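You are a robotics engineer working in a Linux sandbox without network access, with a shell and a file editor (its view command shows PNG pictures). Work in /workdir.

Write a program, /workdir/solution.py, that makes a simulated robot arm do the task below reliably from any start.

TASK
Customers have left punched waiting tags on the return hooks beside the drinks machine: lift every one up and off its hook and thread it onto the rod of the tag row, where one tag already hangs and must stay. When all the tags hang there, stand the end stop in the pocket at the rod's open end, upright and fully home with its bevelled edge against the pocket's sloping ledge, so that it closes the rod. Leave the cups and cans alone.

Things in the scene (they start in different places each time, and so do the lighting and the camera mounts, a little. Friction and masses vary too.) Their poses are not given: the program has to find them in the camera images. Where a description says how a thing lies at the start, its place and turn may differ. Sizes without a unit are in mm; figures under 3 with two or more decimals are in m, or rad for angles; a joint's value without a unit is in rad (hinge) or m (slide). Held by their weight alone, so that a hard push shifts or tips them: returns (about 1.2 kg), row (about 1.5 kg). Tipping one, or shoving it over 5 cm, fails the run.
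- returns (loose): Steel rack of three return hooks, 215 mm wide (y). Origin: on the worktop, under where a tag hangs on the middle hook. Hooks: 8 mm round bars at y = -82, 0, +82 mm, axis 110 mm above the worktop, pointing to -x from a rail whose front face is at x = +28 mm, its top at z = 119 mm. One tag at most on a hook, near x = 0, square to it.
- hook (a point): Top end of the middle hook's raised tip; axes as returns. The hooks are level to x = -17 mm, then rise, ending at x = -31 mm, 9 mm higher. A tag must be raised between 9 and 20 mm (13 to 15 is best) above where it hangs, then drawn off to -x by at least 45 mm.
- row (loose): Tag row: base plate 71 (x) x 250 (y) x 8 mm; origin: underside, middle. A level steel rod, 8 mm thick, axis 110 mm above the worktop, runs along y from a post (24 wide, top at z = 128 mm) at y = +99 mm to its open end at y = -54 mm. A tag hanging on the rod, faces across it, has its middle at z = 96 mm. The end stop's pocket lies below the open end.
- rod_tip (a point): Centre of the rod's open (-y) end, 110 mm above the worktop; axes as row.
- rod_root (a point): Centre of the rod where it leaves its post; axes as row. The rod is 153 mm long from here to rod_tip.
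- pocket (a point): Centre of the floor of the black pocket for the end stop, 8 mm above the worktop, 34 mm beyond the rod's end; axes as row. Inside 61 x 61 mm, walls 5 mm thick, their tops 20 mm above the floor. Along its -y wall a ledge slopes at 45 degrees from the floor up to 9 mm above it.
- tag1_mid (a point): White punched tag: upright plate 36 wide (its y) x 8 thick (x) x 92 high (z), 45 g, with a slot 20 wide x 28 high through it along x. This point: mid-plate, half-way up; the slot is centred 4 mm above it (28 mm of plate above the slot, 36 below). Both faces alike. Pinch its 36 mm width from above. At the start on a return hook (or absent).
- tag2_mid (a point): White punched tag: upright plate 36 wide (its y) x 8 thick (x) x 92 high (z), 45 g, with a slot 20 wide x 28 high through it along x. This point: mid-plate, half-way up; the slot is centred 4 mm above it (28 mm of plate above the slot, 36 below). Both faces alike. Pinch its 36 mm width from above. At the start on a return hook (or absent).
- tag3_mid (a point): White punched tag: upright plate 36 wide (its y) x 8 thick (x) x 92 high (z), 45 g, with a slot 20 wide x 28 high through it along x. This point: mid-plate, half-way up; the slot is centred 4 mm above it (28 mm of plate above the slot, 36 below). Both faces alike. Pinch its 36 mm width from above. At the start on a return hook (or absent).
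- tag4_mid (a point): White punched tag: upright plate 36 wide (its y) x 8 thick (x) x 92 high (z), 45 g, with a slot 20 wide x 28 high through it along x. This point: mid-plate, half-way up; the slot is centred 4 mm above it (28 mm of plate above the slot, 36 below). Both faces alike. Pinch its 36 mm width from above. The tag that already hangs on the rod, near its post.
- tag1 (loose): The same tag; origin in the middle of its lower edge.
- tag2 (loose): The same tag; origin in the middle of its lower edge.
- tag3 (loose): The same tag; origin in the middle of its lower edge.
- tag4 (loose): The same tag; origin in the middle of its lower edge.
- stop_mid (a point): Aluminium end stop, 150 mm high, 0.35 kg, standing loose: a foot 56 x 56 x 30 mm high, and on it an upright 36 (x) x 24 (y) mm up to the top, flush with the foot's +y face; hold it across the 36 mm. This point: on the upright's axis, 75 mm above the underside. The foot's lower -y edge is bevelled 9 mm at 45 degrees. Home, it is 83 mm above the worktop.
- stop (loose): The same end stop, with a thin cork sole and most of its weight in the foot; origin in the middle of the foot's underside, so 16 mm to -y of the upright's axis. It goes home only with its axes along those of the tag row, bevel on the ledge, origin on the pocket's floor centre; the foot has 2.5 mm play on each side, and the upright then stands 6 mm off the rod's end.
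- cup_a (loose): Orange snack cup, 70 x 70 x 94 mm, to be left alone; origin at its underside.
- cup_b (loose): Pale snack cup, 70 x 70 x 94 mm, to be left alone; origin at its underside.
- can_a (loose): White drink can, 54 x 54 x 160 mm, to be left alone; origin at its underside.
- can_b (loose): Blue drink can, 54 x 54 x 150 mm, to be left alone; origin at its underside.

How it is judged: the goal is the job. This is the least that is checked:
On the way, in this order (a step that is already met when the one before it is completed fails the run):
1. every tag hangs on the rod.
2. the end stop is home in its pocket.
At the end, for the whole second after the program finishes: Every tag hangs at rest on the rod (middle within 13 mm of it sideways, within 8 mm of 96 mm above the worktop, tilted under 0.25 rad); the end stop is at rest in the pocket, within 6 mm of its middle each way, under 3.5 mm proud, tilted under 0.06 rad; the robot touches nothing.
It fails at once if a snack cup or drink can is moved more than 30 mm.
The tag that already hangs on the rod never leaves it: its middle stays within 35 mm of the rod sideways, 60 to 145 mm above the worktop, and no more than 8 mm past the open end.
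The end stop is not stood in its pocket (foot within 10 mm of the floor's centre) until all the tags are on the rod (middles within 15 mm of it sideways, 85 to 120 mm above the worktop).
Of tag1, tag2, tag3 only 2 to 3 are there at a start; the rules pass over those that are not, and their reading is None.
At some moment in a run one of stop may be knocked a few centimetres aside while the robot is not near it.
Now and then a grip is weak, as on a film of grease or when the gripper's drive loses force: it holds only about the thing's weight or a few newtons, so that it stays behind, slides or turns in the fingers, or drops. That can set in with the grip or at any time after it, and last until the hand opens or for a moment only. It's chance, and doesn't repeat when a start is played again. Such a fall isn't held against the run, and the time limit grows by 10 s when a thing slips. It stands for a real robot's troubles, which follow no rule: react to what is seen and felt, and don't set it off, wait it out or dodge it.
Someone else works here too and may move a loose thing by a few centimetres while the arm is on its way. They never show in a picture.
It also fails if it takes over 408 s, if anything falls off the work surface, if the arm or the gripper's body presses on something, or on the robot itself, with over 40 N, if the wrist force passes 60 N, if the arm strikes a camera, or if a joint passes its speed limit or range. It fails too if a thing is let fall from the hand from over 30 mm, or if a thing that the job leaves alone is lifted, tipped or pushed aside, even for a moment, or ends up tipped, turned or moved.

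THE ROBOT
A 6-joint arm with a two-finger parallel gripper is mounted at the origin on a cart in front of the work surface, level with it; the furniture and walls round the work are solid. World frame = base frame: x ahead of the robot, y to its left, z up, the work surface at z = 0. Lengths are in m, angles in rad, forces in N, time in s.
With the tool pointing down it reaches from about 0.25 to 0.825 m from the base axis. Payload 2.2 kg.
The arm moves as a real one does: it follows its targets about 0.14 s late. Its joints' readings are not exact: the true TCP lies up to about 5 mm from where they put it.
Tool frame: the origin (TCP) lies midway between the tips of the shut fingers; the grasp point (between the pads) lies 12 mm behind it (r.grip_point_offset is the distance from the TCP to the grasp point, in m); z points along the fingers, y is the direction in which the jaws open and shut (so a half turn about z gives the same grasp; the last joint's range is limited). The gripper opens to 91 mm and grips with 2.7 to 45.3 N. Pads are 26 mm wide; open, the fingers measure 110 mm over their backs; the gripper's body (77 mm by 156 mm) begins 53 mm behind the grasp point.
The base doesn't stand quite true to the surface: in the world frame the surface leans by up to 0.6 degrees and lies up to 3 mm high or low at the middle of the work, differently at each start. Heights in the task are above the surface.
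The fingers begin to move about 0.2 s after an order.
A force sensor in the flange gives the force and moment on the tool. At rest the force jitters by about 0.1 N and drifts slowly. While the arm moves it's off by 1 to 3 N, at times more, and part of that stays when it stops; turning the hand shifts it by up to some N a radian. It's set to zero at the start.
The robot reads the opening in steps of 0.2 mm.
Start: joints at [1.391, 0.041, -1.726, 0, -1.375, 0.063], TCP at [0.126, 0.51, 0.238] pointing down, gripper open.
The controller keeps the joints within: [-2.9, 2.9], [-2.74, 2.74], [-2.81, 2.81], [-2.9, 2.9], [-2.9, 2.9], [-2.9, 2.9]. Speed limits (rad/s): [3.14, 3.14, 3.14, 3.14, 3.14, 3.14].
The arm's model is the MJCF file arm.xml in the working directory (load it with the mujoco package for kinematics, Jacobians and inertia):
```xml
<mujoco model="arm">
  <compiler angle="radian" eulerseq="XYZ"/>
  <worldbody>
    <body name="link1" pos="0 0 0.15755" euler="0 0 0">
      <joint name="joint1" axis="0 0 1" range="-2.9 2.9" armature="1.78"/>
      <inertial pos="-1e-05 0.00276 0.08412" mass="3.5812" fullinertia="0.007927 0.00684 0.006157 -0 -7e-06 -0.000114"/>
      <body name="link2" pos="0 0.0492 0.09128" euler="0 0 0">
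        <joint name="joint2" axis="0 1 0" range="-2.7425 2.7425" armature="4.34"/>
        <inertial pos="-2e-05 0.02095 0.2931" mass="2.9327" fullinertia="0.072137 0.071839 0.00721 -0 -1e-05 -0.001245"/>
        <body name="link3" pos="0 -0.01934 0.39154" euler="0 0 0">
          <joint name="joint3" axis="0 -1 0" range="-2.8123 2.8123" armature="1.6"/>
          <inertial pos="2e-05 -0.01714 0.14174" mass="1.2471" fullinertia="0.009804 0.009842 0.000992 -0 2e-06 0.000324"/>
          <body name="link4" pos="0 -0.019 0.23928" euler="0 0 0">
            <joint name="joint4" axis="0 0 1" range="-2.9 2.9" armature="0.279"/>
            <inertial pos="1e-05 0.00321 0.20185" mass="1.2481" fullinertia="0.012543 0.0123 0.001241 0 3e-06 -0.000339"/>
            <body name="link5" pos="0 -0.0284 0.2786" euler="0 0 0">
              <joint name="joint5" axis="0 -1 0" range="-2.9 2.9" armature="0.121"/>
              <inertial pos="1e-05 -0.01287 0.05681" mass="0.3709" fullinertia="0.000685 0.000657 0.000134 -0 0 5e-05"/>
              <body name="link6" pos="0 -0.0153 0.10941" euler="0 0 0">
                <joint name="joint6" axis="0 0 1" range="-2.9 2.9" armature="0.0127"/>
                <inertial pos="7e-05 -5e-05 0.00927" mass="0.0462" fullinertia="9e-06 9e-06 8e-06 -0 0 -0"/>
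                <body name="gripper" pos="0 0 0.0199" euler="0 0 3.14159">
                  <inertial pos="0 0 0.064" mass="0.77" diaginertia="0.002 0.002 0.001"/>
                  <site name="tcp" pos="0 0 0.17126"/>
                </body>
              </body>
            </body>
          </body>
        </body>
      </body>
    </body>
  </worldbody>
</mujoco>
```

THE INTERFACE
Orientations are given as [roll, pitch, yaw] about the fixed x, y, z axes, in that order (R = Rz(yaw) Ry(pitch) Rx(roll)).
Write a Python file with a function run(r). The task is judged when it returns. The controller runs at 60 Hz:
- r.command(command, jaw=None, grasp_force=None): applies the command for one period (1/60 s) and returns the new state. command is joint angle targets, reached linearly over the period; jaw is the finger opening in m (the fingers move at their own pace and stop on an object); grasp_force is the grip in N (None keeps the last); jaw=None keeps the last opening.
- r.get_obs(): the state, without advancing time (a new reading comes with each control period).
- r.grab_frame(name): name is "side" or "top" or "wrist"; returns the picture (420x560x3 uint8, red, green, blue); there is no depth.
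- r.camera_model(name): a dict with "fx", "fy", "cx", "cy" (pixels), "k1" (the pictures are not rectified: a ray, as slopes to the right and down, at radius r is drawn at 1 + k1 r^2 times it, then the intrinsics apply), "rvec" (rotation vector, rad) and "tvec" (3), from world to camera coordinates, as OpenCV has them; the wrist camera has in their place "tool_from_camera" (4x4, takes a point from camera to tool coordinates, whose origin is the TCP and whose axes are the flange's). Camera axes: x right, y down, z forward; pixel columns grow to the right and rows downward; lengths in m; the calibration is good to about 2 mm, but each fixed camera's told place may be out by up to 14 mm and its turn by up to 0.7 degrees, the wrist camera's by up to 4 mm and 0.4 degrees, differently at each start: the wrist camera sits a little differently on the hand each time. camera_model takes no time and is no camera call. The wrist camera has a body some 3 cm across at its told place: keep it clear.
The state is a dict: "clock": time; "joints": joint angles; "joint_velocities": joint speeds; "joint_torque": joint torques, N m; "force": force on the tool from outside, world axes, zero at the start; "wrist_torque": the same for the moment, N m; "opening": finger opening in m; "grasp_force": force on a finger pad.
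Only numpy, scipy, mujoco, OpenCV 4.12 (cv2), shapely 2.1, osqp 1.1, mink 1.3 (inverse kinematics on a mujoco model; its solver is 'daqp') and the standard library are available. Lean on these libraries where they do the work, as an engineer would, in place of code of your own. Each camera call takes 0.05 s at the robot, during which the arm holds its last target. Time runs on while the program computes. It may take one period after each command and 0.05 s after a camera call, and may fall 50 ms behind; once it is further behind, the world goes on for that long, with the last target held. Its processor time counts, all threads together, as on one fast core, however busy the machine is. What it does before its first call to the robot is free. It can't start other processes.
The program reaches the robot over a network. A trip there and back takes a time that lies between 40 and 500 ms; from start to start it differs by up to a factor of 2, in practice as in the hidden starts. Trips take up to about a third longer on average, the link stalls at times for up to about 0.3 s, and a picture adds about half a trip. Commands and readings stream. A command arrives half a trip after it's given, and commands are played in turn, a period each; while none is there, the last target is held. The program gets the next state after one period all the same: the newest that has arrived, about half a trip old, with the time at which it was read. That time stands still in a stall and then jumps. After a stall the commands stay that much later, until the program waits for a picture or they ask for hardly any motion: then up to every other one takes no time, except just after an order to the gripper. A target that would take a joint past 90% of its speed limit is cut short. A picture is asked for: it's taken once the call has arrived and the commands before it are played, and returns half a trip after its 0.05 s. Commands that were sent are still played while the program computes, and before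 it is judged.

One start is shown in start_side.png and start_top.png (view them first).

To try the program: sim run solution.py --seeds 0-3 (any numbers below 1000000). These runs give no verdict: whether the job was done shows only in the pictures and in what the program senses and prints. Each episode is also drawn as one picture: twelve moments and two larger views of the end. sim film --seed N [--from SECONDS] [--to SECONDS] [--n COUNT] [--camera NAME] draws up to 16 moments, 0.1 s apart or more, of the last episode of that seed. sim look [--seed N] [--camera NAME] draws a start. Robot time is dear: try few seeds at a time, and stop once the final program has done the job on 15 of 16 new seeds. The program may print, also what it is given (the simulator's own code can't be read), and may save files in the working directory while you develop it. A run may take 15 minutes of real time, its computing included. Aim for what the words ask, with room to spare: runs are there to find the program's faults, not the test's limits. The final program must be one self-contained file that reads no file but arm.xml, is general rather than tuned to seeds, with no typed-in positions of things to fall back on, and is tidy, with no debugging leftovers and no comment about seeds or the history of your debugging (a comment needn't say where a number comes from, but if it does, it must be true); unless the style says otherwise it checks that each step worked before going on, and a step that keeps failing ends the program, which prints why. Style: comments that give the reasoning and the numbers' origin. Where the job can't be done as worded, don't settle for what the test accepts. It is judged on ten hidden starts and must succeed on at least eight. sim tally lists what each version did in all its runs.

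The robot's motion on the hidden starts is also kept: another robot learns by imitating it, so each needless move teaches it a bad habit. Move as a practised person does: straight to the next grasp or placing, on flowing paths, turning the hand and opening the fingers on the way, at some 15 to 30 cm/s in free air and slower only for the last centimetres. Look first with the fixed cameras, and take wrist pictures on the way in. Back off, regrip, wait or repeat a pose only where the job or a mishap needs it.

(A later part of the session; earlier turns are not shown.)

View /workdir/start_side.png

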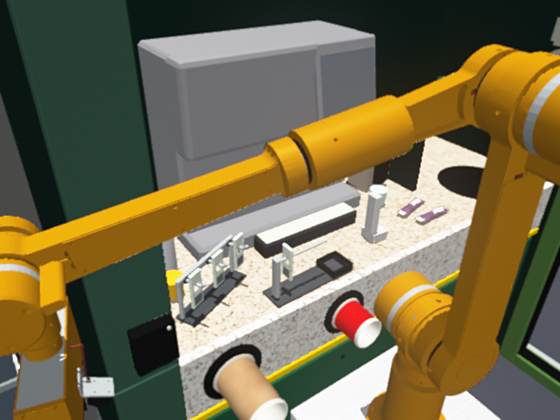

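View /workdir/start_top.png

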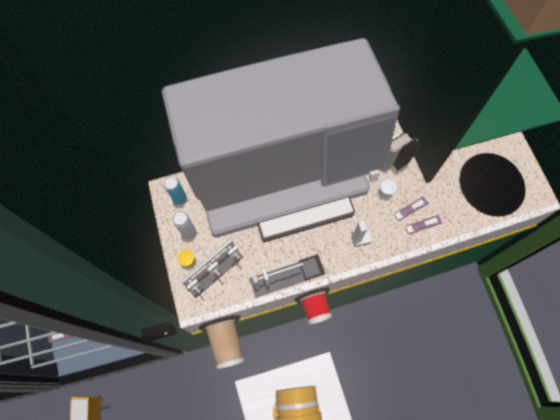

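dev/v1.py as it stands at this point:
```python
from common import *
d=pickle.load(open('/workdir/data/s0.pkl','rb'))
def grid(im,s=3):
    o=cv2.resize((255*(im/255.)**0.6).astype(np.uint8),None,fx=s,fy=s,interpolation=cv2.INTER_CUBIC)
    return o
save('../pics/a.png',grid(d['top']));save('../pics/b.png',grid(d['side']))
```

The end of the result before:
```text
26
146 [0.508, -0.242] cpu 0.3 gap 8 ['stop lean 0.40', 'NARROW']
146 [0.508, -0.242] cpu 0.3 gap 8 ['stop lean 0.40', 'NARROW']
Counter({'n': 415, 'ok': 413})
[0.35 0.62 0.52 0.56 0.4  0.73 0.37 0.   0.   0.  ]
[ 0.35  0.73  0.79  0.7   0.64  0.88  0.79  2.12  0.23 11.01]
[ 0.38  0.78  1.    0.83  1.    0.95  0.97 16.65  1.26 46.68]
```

```bash
cd /workdir && sim run solution.py --seeds 300-303 2>&1 | tee -a data/final.txt
```

```text
seed 300: ran (38.95 s, 0.89 s of it while the program computed)
  peaks (forces smoothed over 0.04 s; joint_speed as a share of its limit): {'wrist_N': 6.64, 'joint_speed': 0.66}; upsets: ['stop was moved 15 mm at 22.1 s']
  printed:
    Done: 3 tags hang on the rod, tilted by at most 0.03 rad; the end stop is -0.6 mm proud and tilted by 0.009 rad.
seed 301: ran (38.34 s, 1.43 s of it while the program computed)
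  peaks (forces smoothed over 0.04 s; joint_speed as a share of its limit): {'wrist_N': 4.21, 'joint_speed': 0.68}; upsets: ['stop was moved 23 mm at 8.7 s']
  printed:
    Done: 3 tags hang on the rod, tilted by at most 0.01 rad; the end stop is -0.3 mm proud and tilted by 0.007 rad.
seed 302: ran (44.27 s, 1.27 s of it while the program computed)
  peaks (forces smoothed over 0.04 s; joint_speed as a share of its limit): {'wrist_N': 5.4, 'joint_speed': 0.28}; upsets: ['stop was moved 35 mm at 5.7 s']
  printed:
    Done: 3 tags hang on the rod, tilted by at most 0.03 rad; the end stop is 1.0 mm proud and tilted by 0.004 rad.
seed 303: ran (40.53 s, 1.05 s of it while the program computed)
  peaks (forces smoothed over 0.04 s; joint_speed as a share of its limit): {'wrist_N': 3.93, 'joint_speed': 0.65}
  printed:
    While trying to move a tag to the rod: the grip was weak
    Done: 3 tags hang on the rod, tilted by at most 0.05 rad; the end stop is 0.2 mm proud and tilted by 0.012 rad.
seed 300 drawn, picture: /workdir/pics/film_53_300.png
seed 301 drawn, picture: /workdir/pics/film_53_301.png
seed 302 drawn, picture: /workdir/pics/film_53_302.png
seed 303 drawn, picture: /workdir/pics/film_53_303.png
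4 run
```

View /workdir/pics/film_53_303.png

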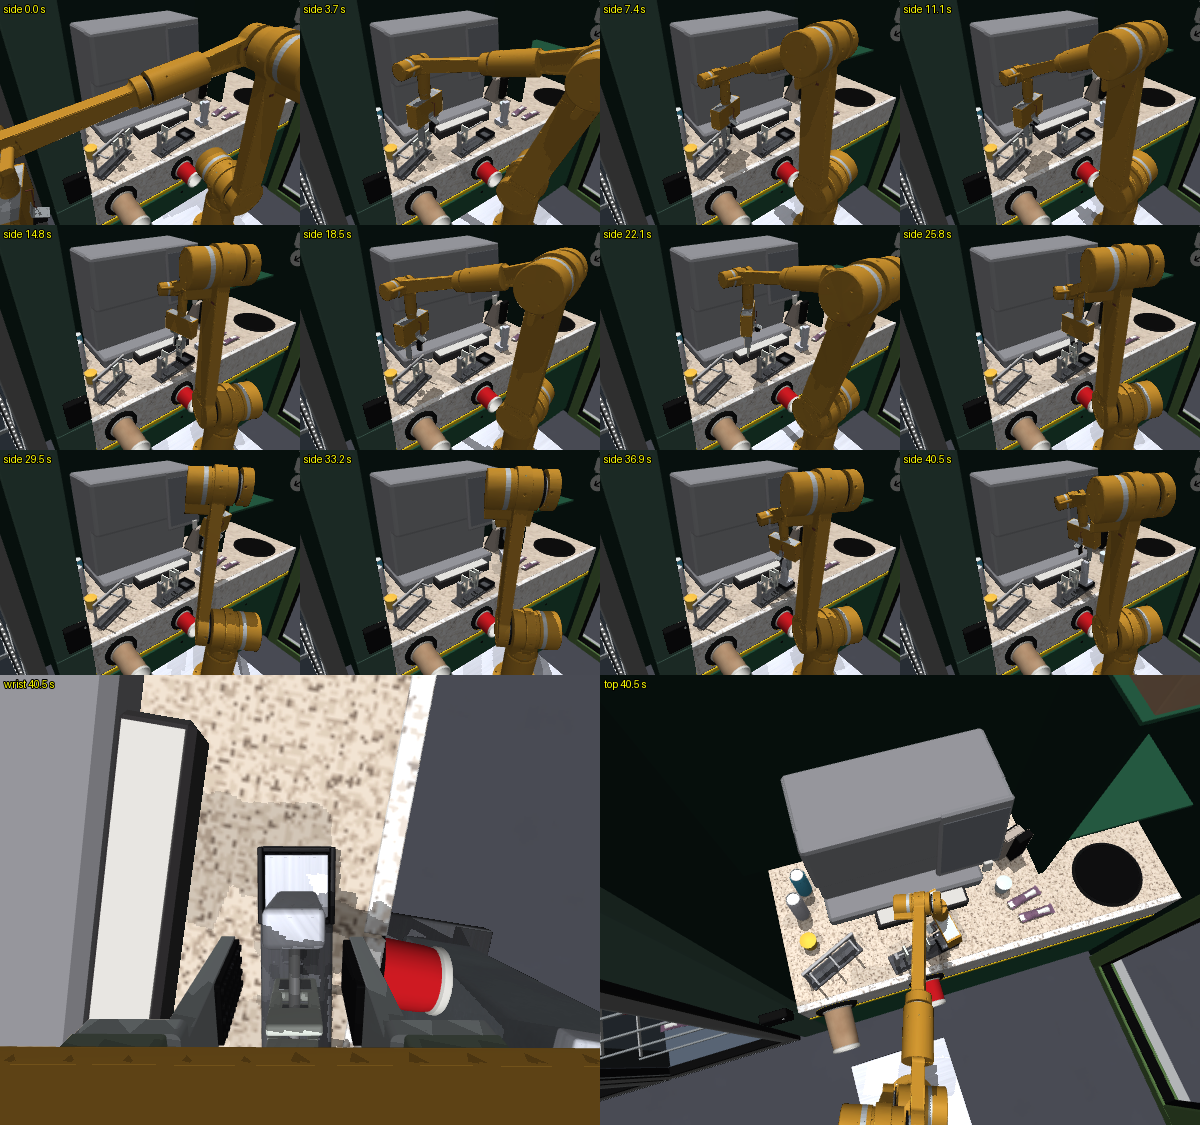

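```bash
cd /workdir && cat > dev/ends.py <<'E'
import sys,cv2,numpy as np,glob
rows=[]
for s in sys.argv[1:]:
    f=max(glob.glob(f'pics/film_*_{s}.png'),key=lambda f:int(f.split('_')[1])); im=cv2.imread(f)
    w=cv2.resize(im[675:1060,130:480],(400,440)); t=cv2.resize(im[840:1060,750:1060],(620,440),interpolation=cv2.INTER_CUBIC)
    r=np.hstack([w,t]); cv2.putText(r,s,(405,25),0,.8,(0,255,255),2); rows.append(r)
if len(rows)%2: rows.append(rows[0]*0)
cv2.imwrite('pics/a.png',np.vstack([np.hstack(rows[i:i+2]) for i in range(0,len(rows),2)]))
E
python dev/ends.py 300 301 302 303
```

View /workdir/pics/a.png

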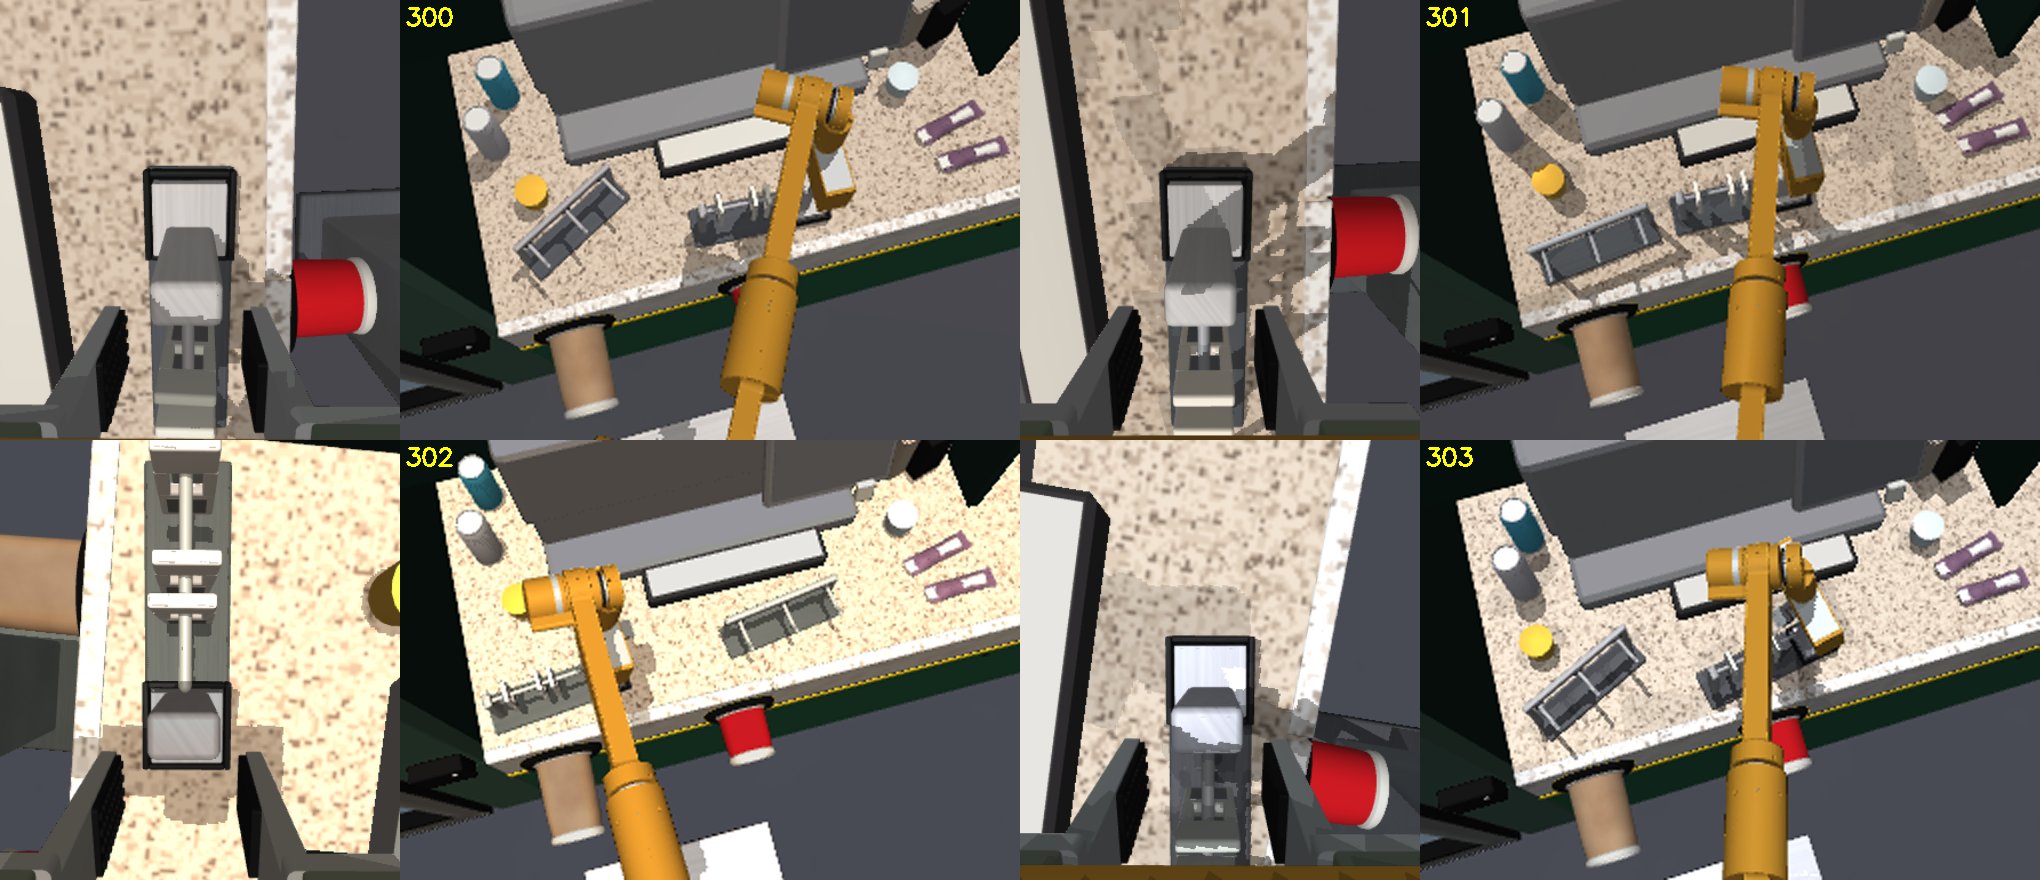

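```bash
cd /workdir && sim run solution.py --seeds 304-307 2>&1 | tee -a data/final.txt; python dev/ends.py 304 305 306 307
```

View /workdir/pics/a.png

```text
seed 304: ran (47.27 s, 1.35 s of it while the program computed)
  peaks (forces smoothed over 0.04 s; joint_speed as a share of its limit): {'wrist_N': 4.51, 'joint_speed': 0.53}
  printed:
    Done: 4 tags hang on the rod, tilted by at most 0.05 rad; the end stop is -0.1 mm proud and tilted by 0.004 rad.
seed 305: ran (47.51 s, 0.96 s of it while the program computed)
  peaks (forces smoothed over 0.04 s; joint_speed as a share of its limit): {'wrist_N': 7.13, 'joint_speed': 0.46}; upsets: ['stop was moved 32 mm at 4.7 s', 'stop knocked at 16.8 s']
  printed:
    Done: 4 tags hang on the rod, tilted by at most 0.03 rad; the end stop is 0.8 mm proud and tilted by 0.003 rad.
seed 306: ran (37.76 s, 0.81 s of it while the program computed)
  peaks (forces smoothed over 0.04 s; joint_speed as a share of its limit): {'wrist_N': 5.02, 'joint_speed': 0.73}; upsets: ['stop was moved 31 mm at 10.1 s']
  printed:
    Done: 3 tags hang on the rod, tilted by at most 0.02 rad; the end stop is 0.7 mm proud and tilted by 0.003 rad.
seed 307: ran (37.11 s, 0.85 s of it while the program computed)
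  peaks (forces smoothed over 0.04 s; joint_speed as a share of its limit): {'wrist_N': 4.78, 'joint_speed': 0.64}
  printed:
    Done: 3 tags hang on the rod, tilted by at most 0.02 rad; the end stop is 3.1 mm proud and tilted by 0.005 rad.
seed 304 drawn, picture: /workdir/pics/film_57_304.png
seed 305 drawn, picture: /workdir/pics/film_57_305.png
seed 306 drawn, picture: /workdir/pics/film_57_306.png
seed 307 drawn, picture: /workdir/pics/film_57_307.png
4 run
```

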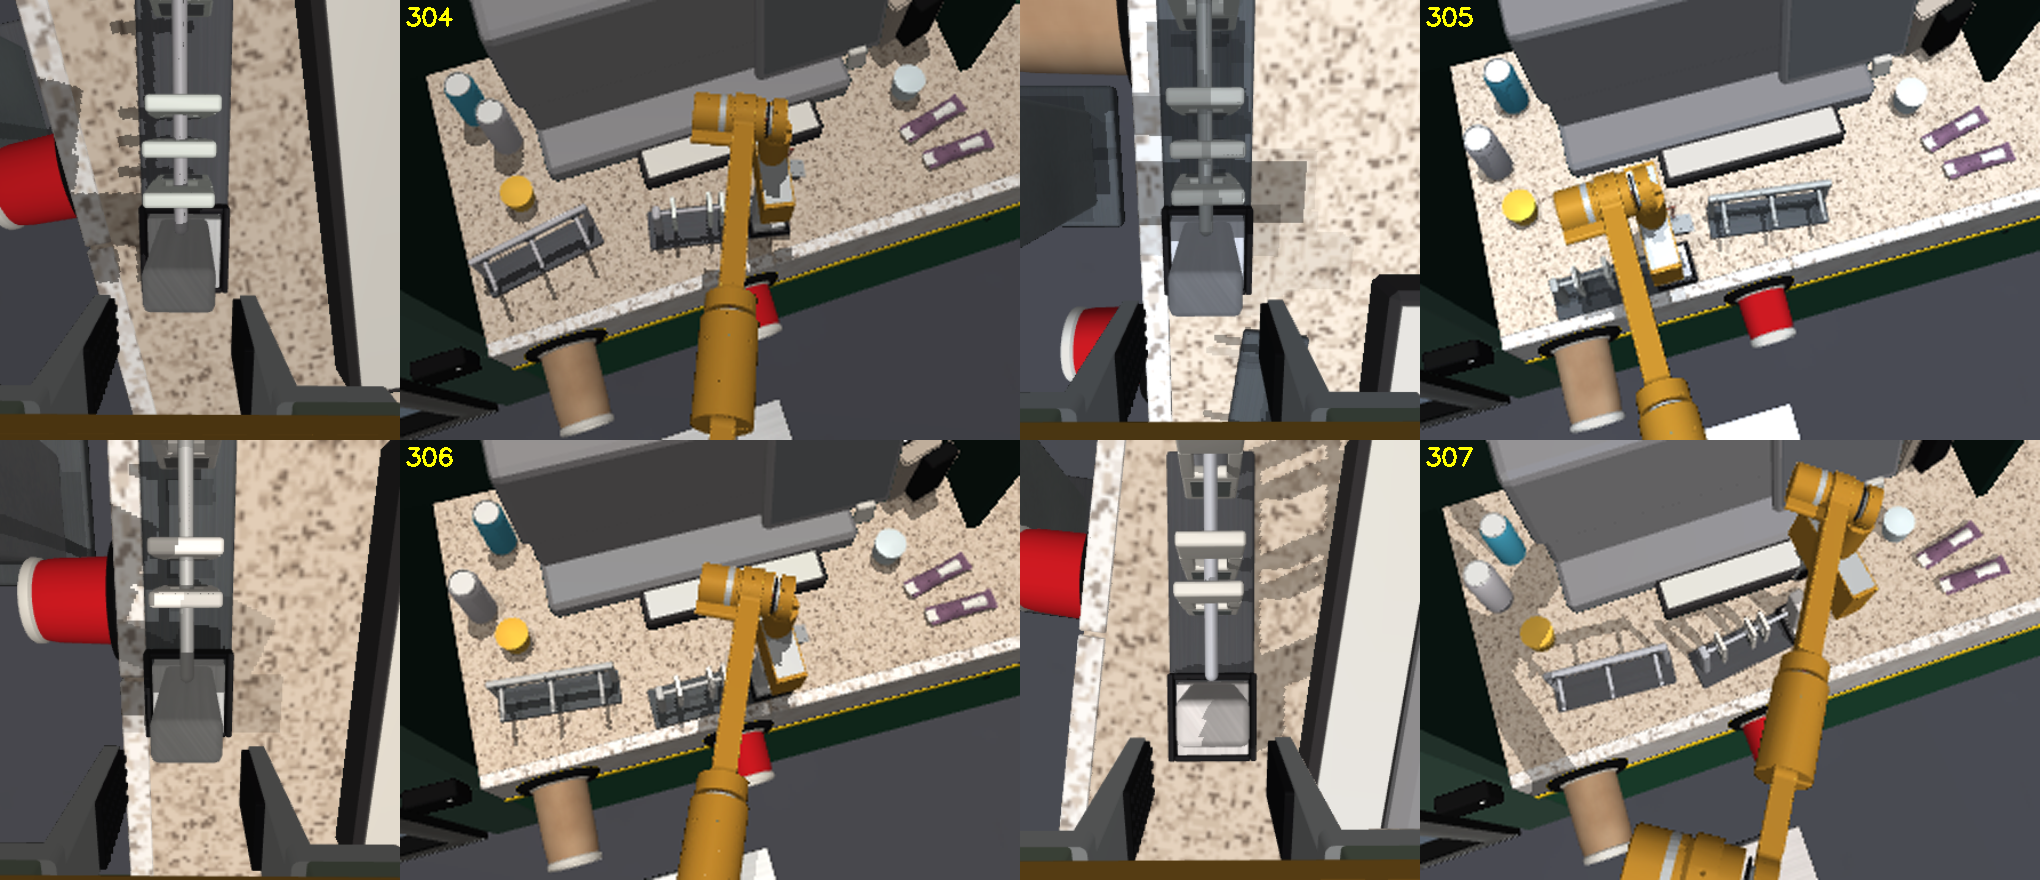

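```bash
cd /workdir && sim run solution.py --seeds 308-311 2>&1 | tee -a data/final.txt; python dev/ends.py 308 309 310 311
```

View /workdir/pics/a.png

```text
seed 308: ran (49.92 s, 0.94 s of it while the program computed)
  peaks (forces smoothed over 0.04 s; joint_speed as a share of its limit): {'wrist_N': 5.07, 'joint_speed': 0.39}; upsets: ['stop was moved 21 mm at 4.9 s', 'stop knocked at 15.2 s']
  printed:
    Done: 4 tags hang on the rod, tilted by at most 0.03 rad; the end stop is -0.7 mm proud and tilted by 0.015 rad.
seed 309: ran (48.58 s, 1.36 s of it while the program computed)
  peaks (forces smoothed over 0.04 s; joint_speed as a share of its limit): {'wrist_N': 4.18, 'joint_speed': 0.68}; upsets: ['stop knocked at 18.9 s']
  printed:
    Done: 4 tags hang on the rod, tilted by at most 0.02 rad; the end stop is -1.6 mm proud and tilted by 0.018 rad.
seed 310: ran (38.78 s, 0.9 s of it while the program computed)
  peaks (forces smoothed over 0.04 s; joint_speed as a share of its limit): {'wrist_N': 6.08, 'joint_speed': 0.57}
  printed:
    Done: 3 tags hang on the rod, tilted by at most 0.03 rad; the end stop is 0.8 mm proud and tilted by 0.013 rad.
seed 311: ran (55.71 s, 1.1 s of it while the program computed)
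  peaks (forces smoothed over 0.04 s; joint_speed as a share of its limit): {'wrist_N': 22.84, 'joint_speed': 0.61}
  printed:
    While trying to move a tag to the rod: the grip was weak
    While trying to move a tag to the rod: the grip was weak
    Done: 4 tags hang on the rod, tilted by at most 0.03 rad; the end stop is -0.0 mm proud and tilted by 0.016 rad.
seed 308 drawn, picture: /workdir/pics/film_61_308.png
seed 309 drawn, picture: /workdir/pics/film_61_309.png
seed 310 drawn, picture: /workdir/pics/film_61_310.png
seed 311 drawn, picture: /workdir/pics/film_61_311.png
4 run
```

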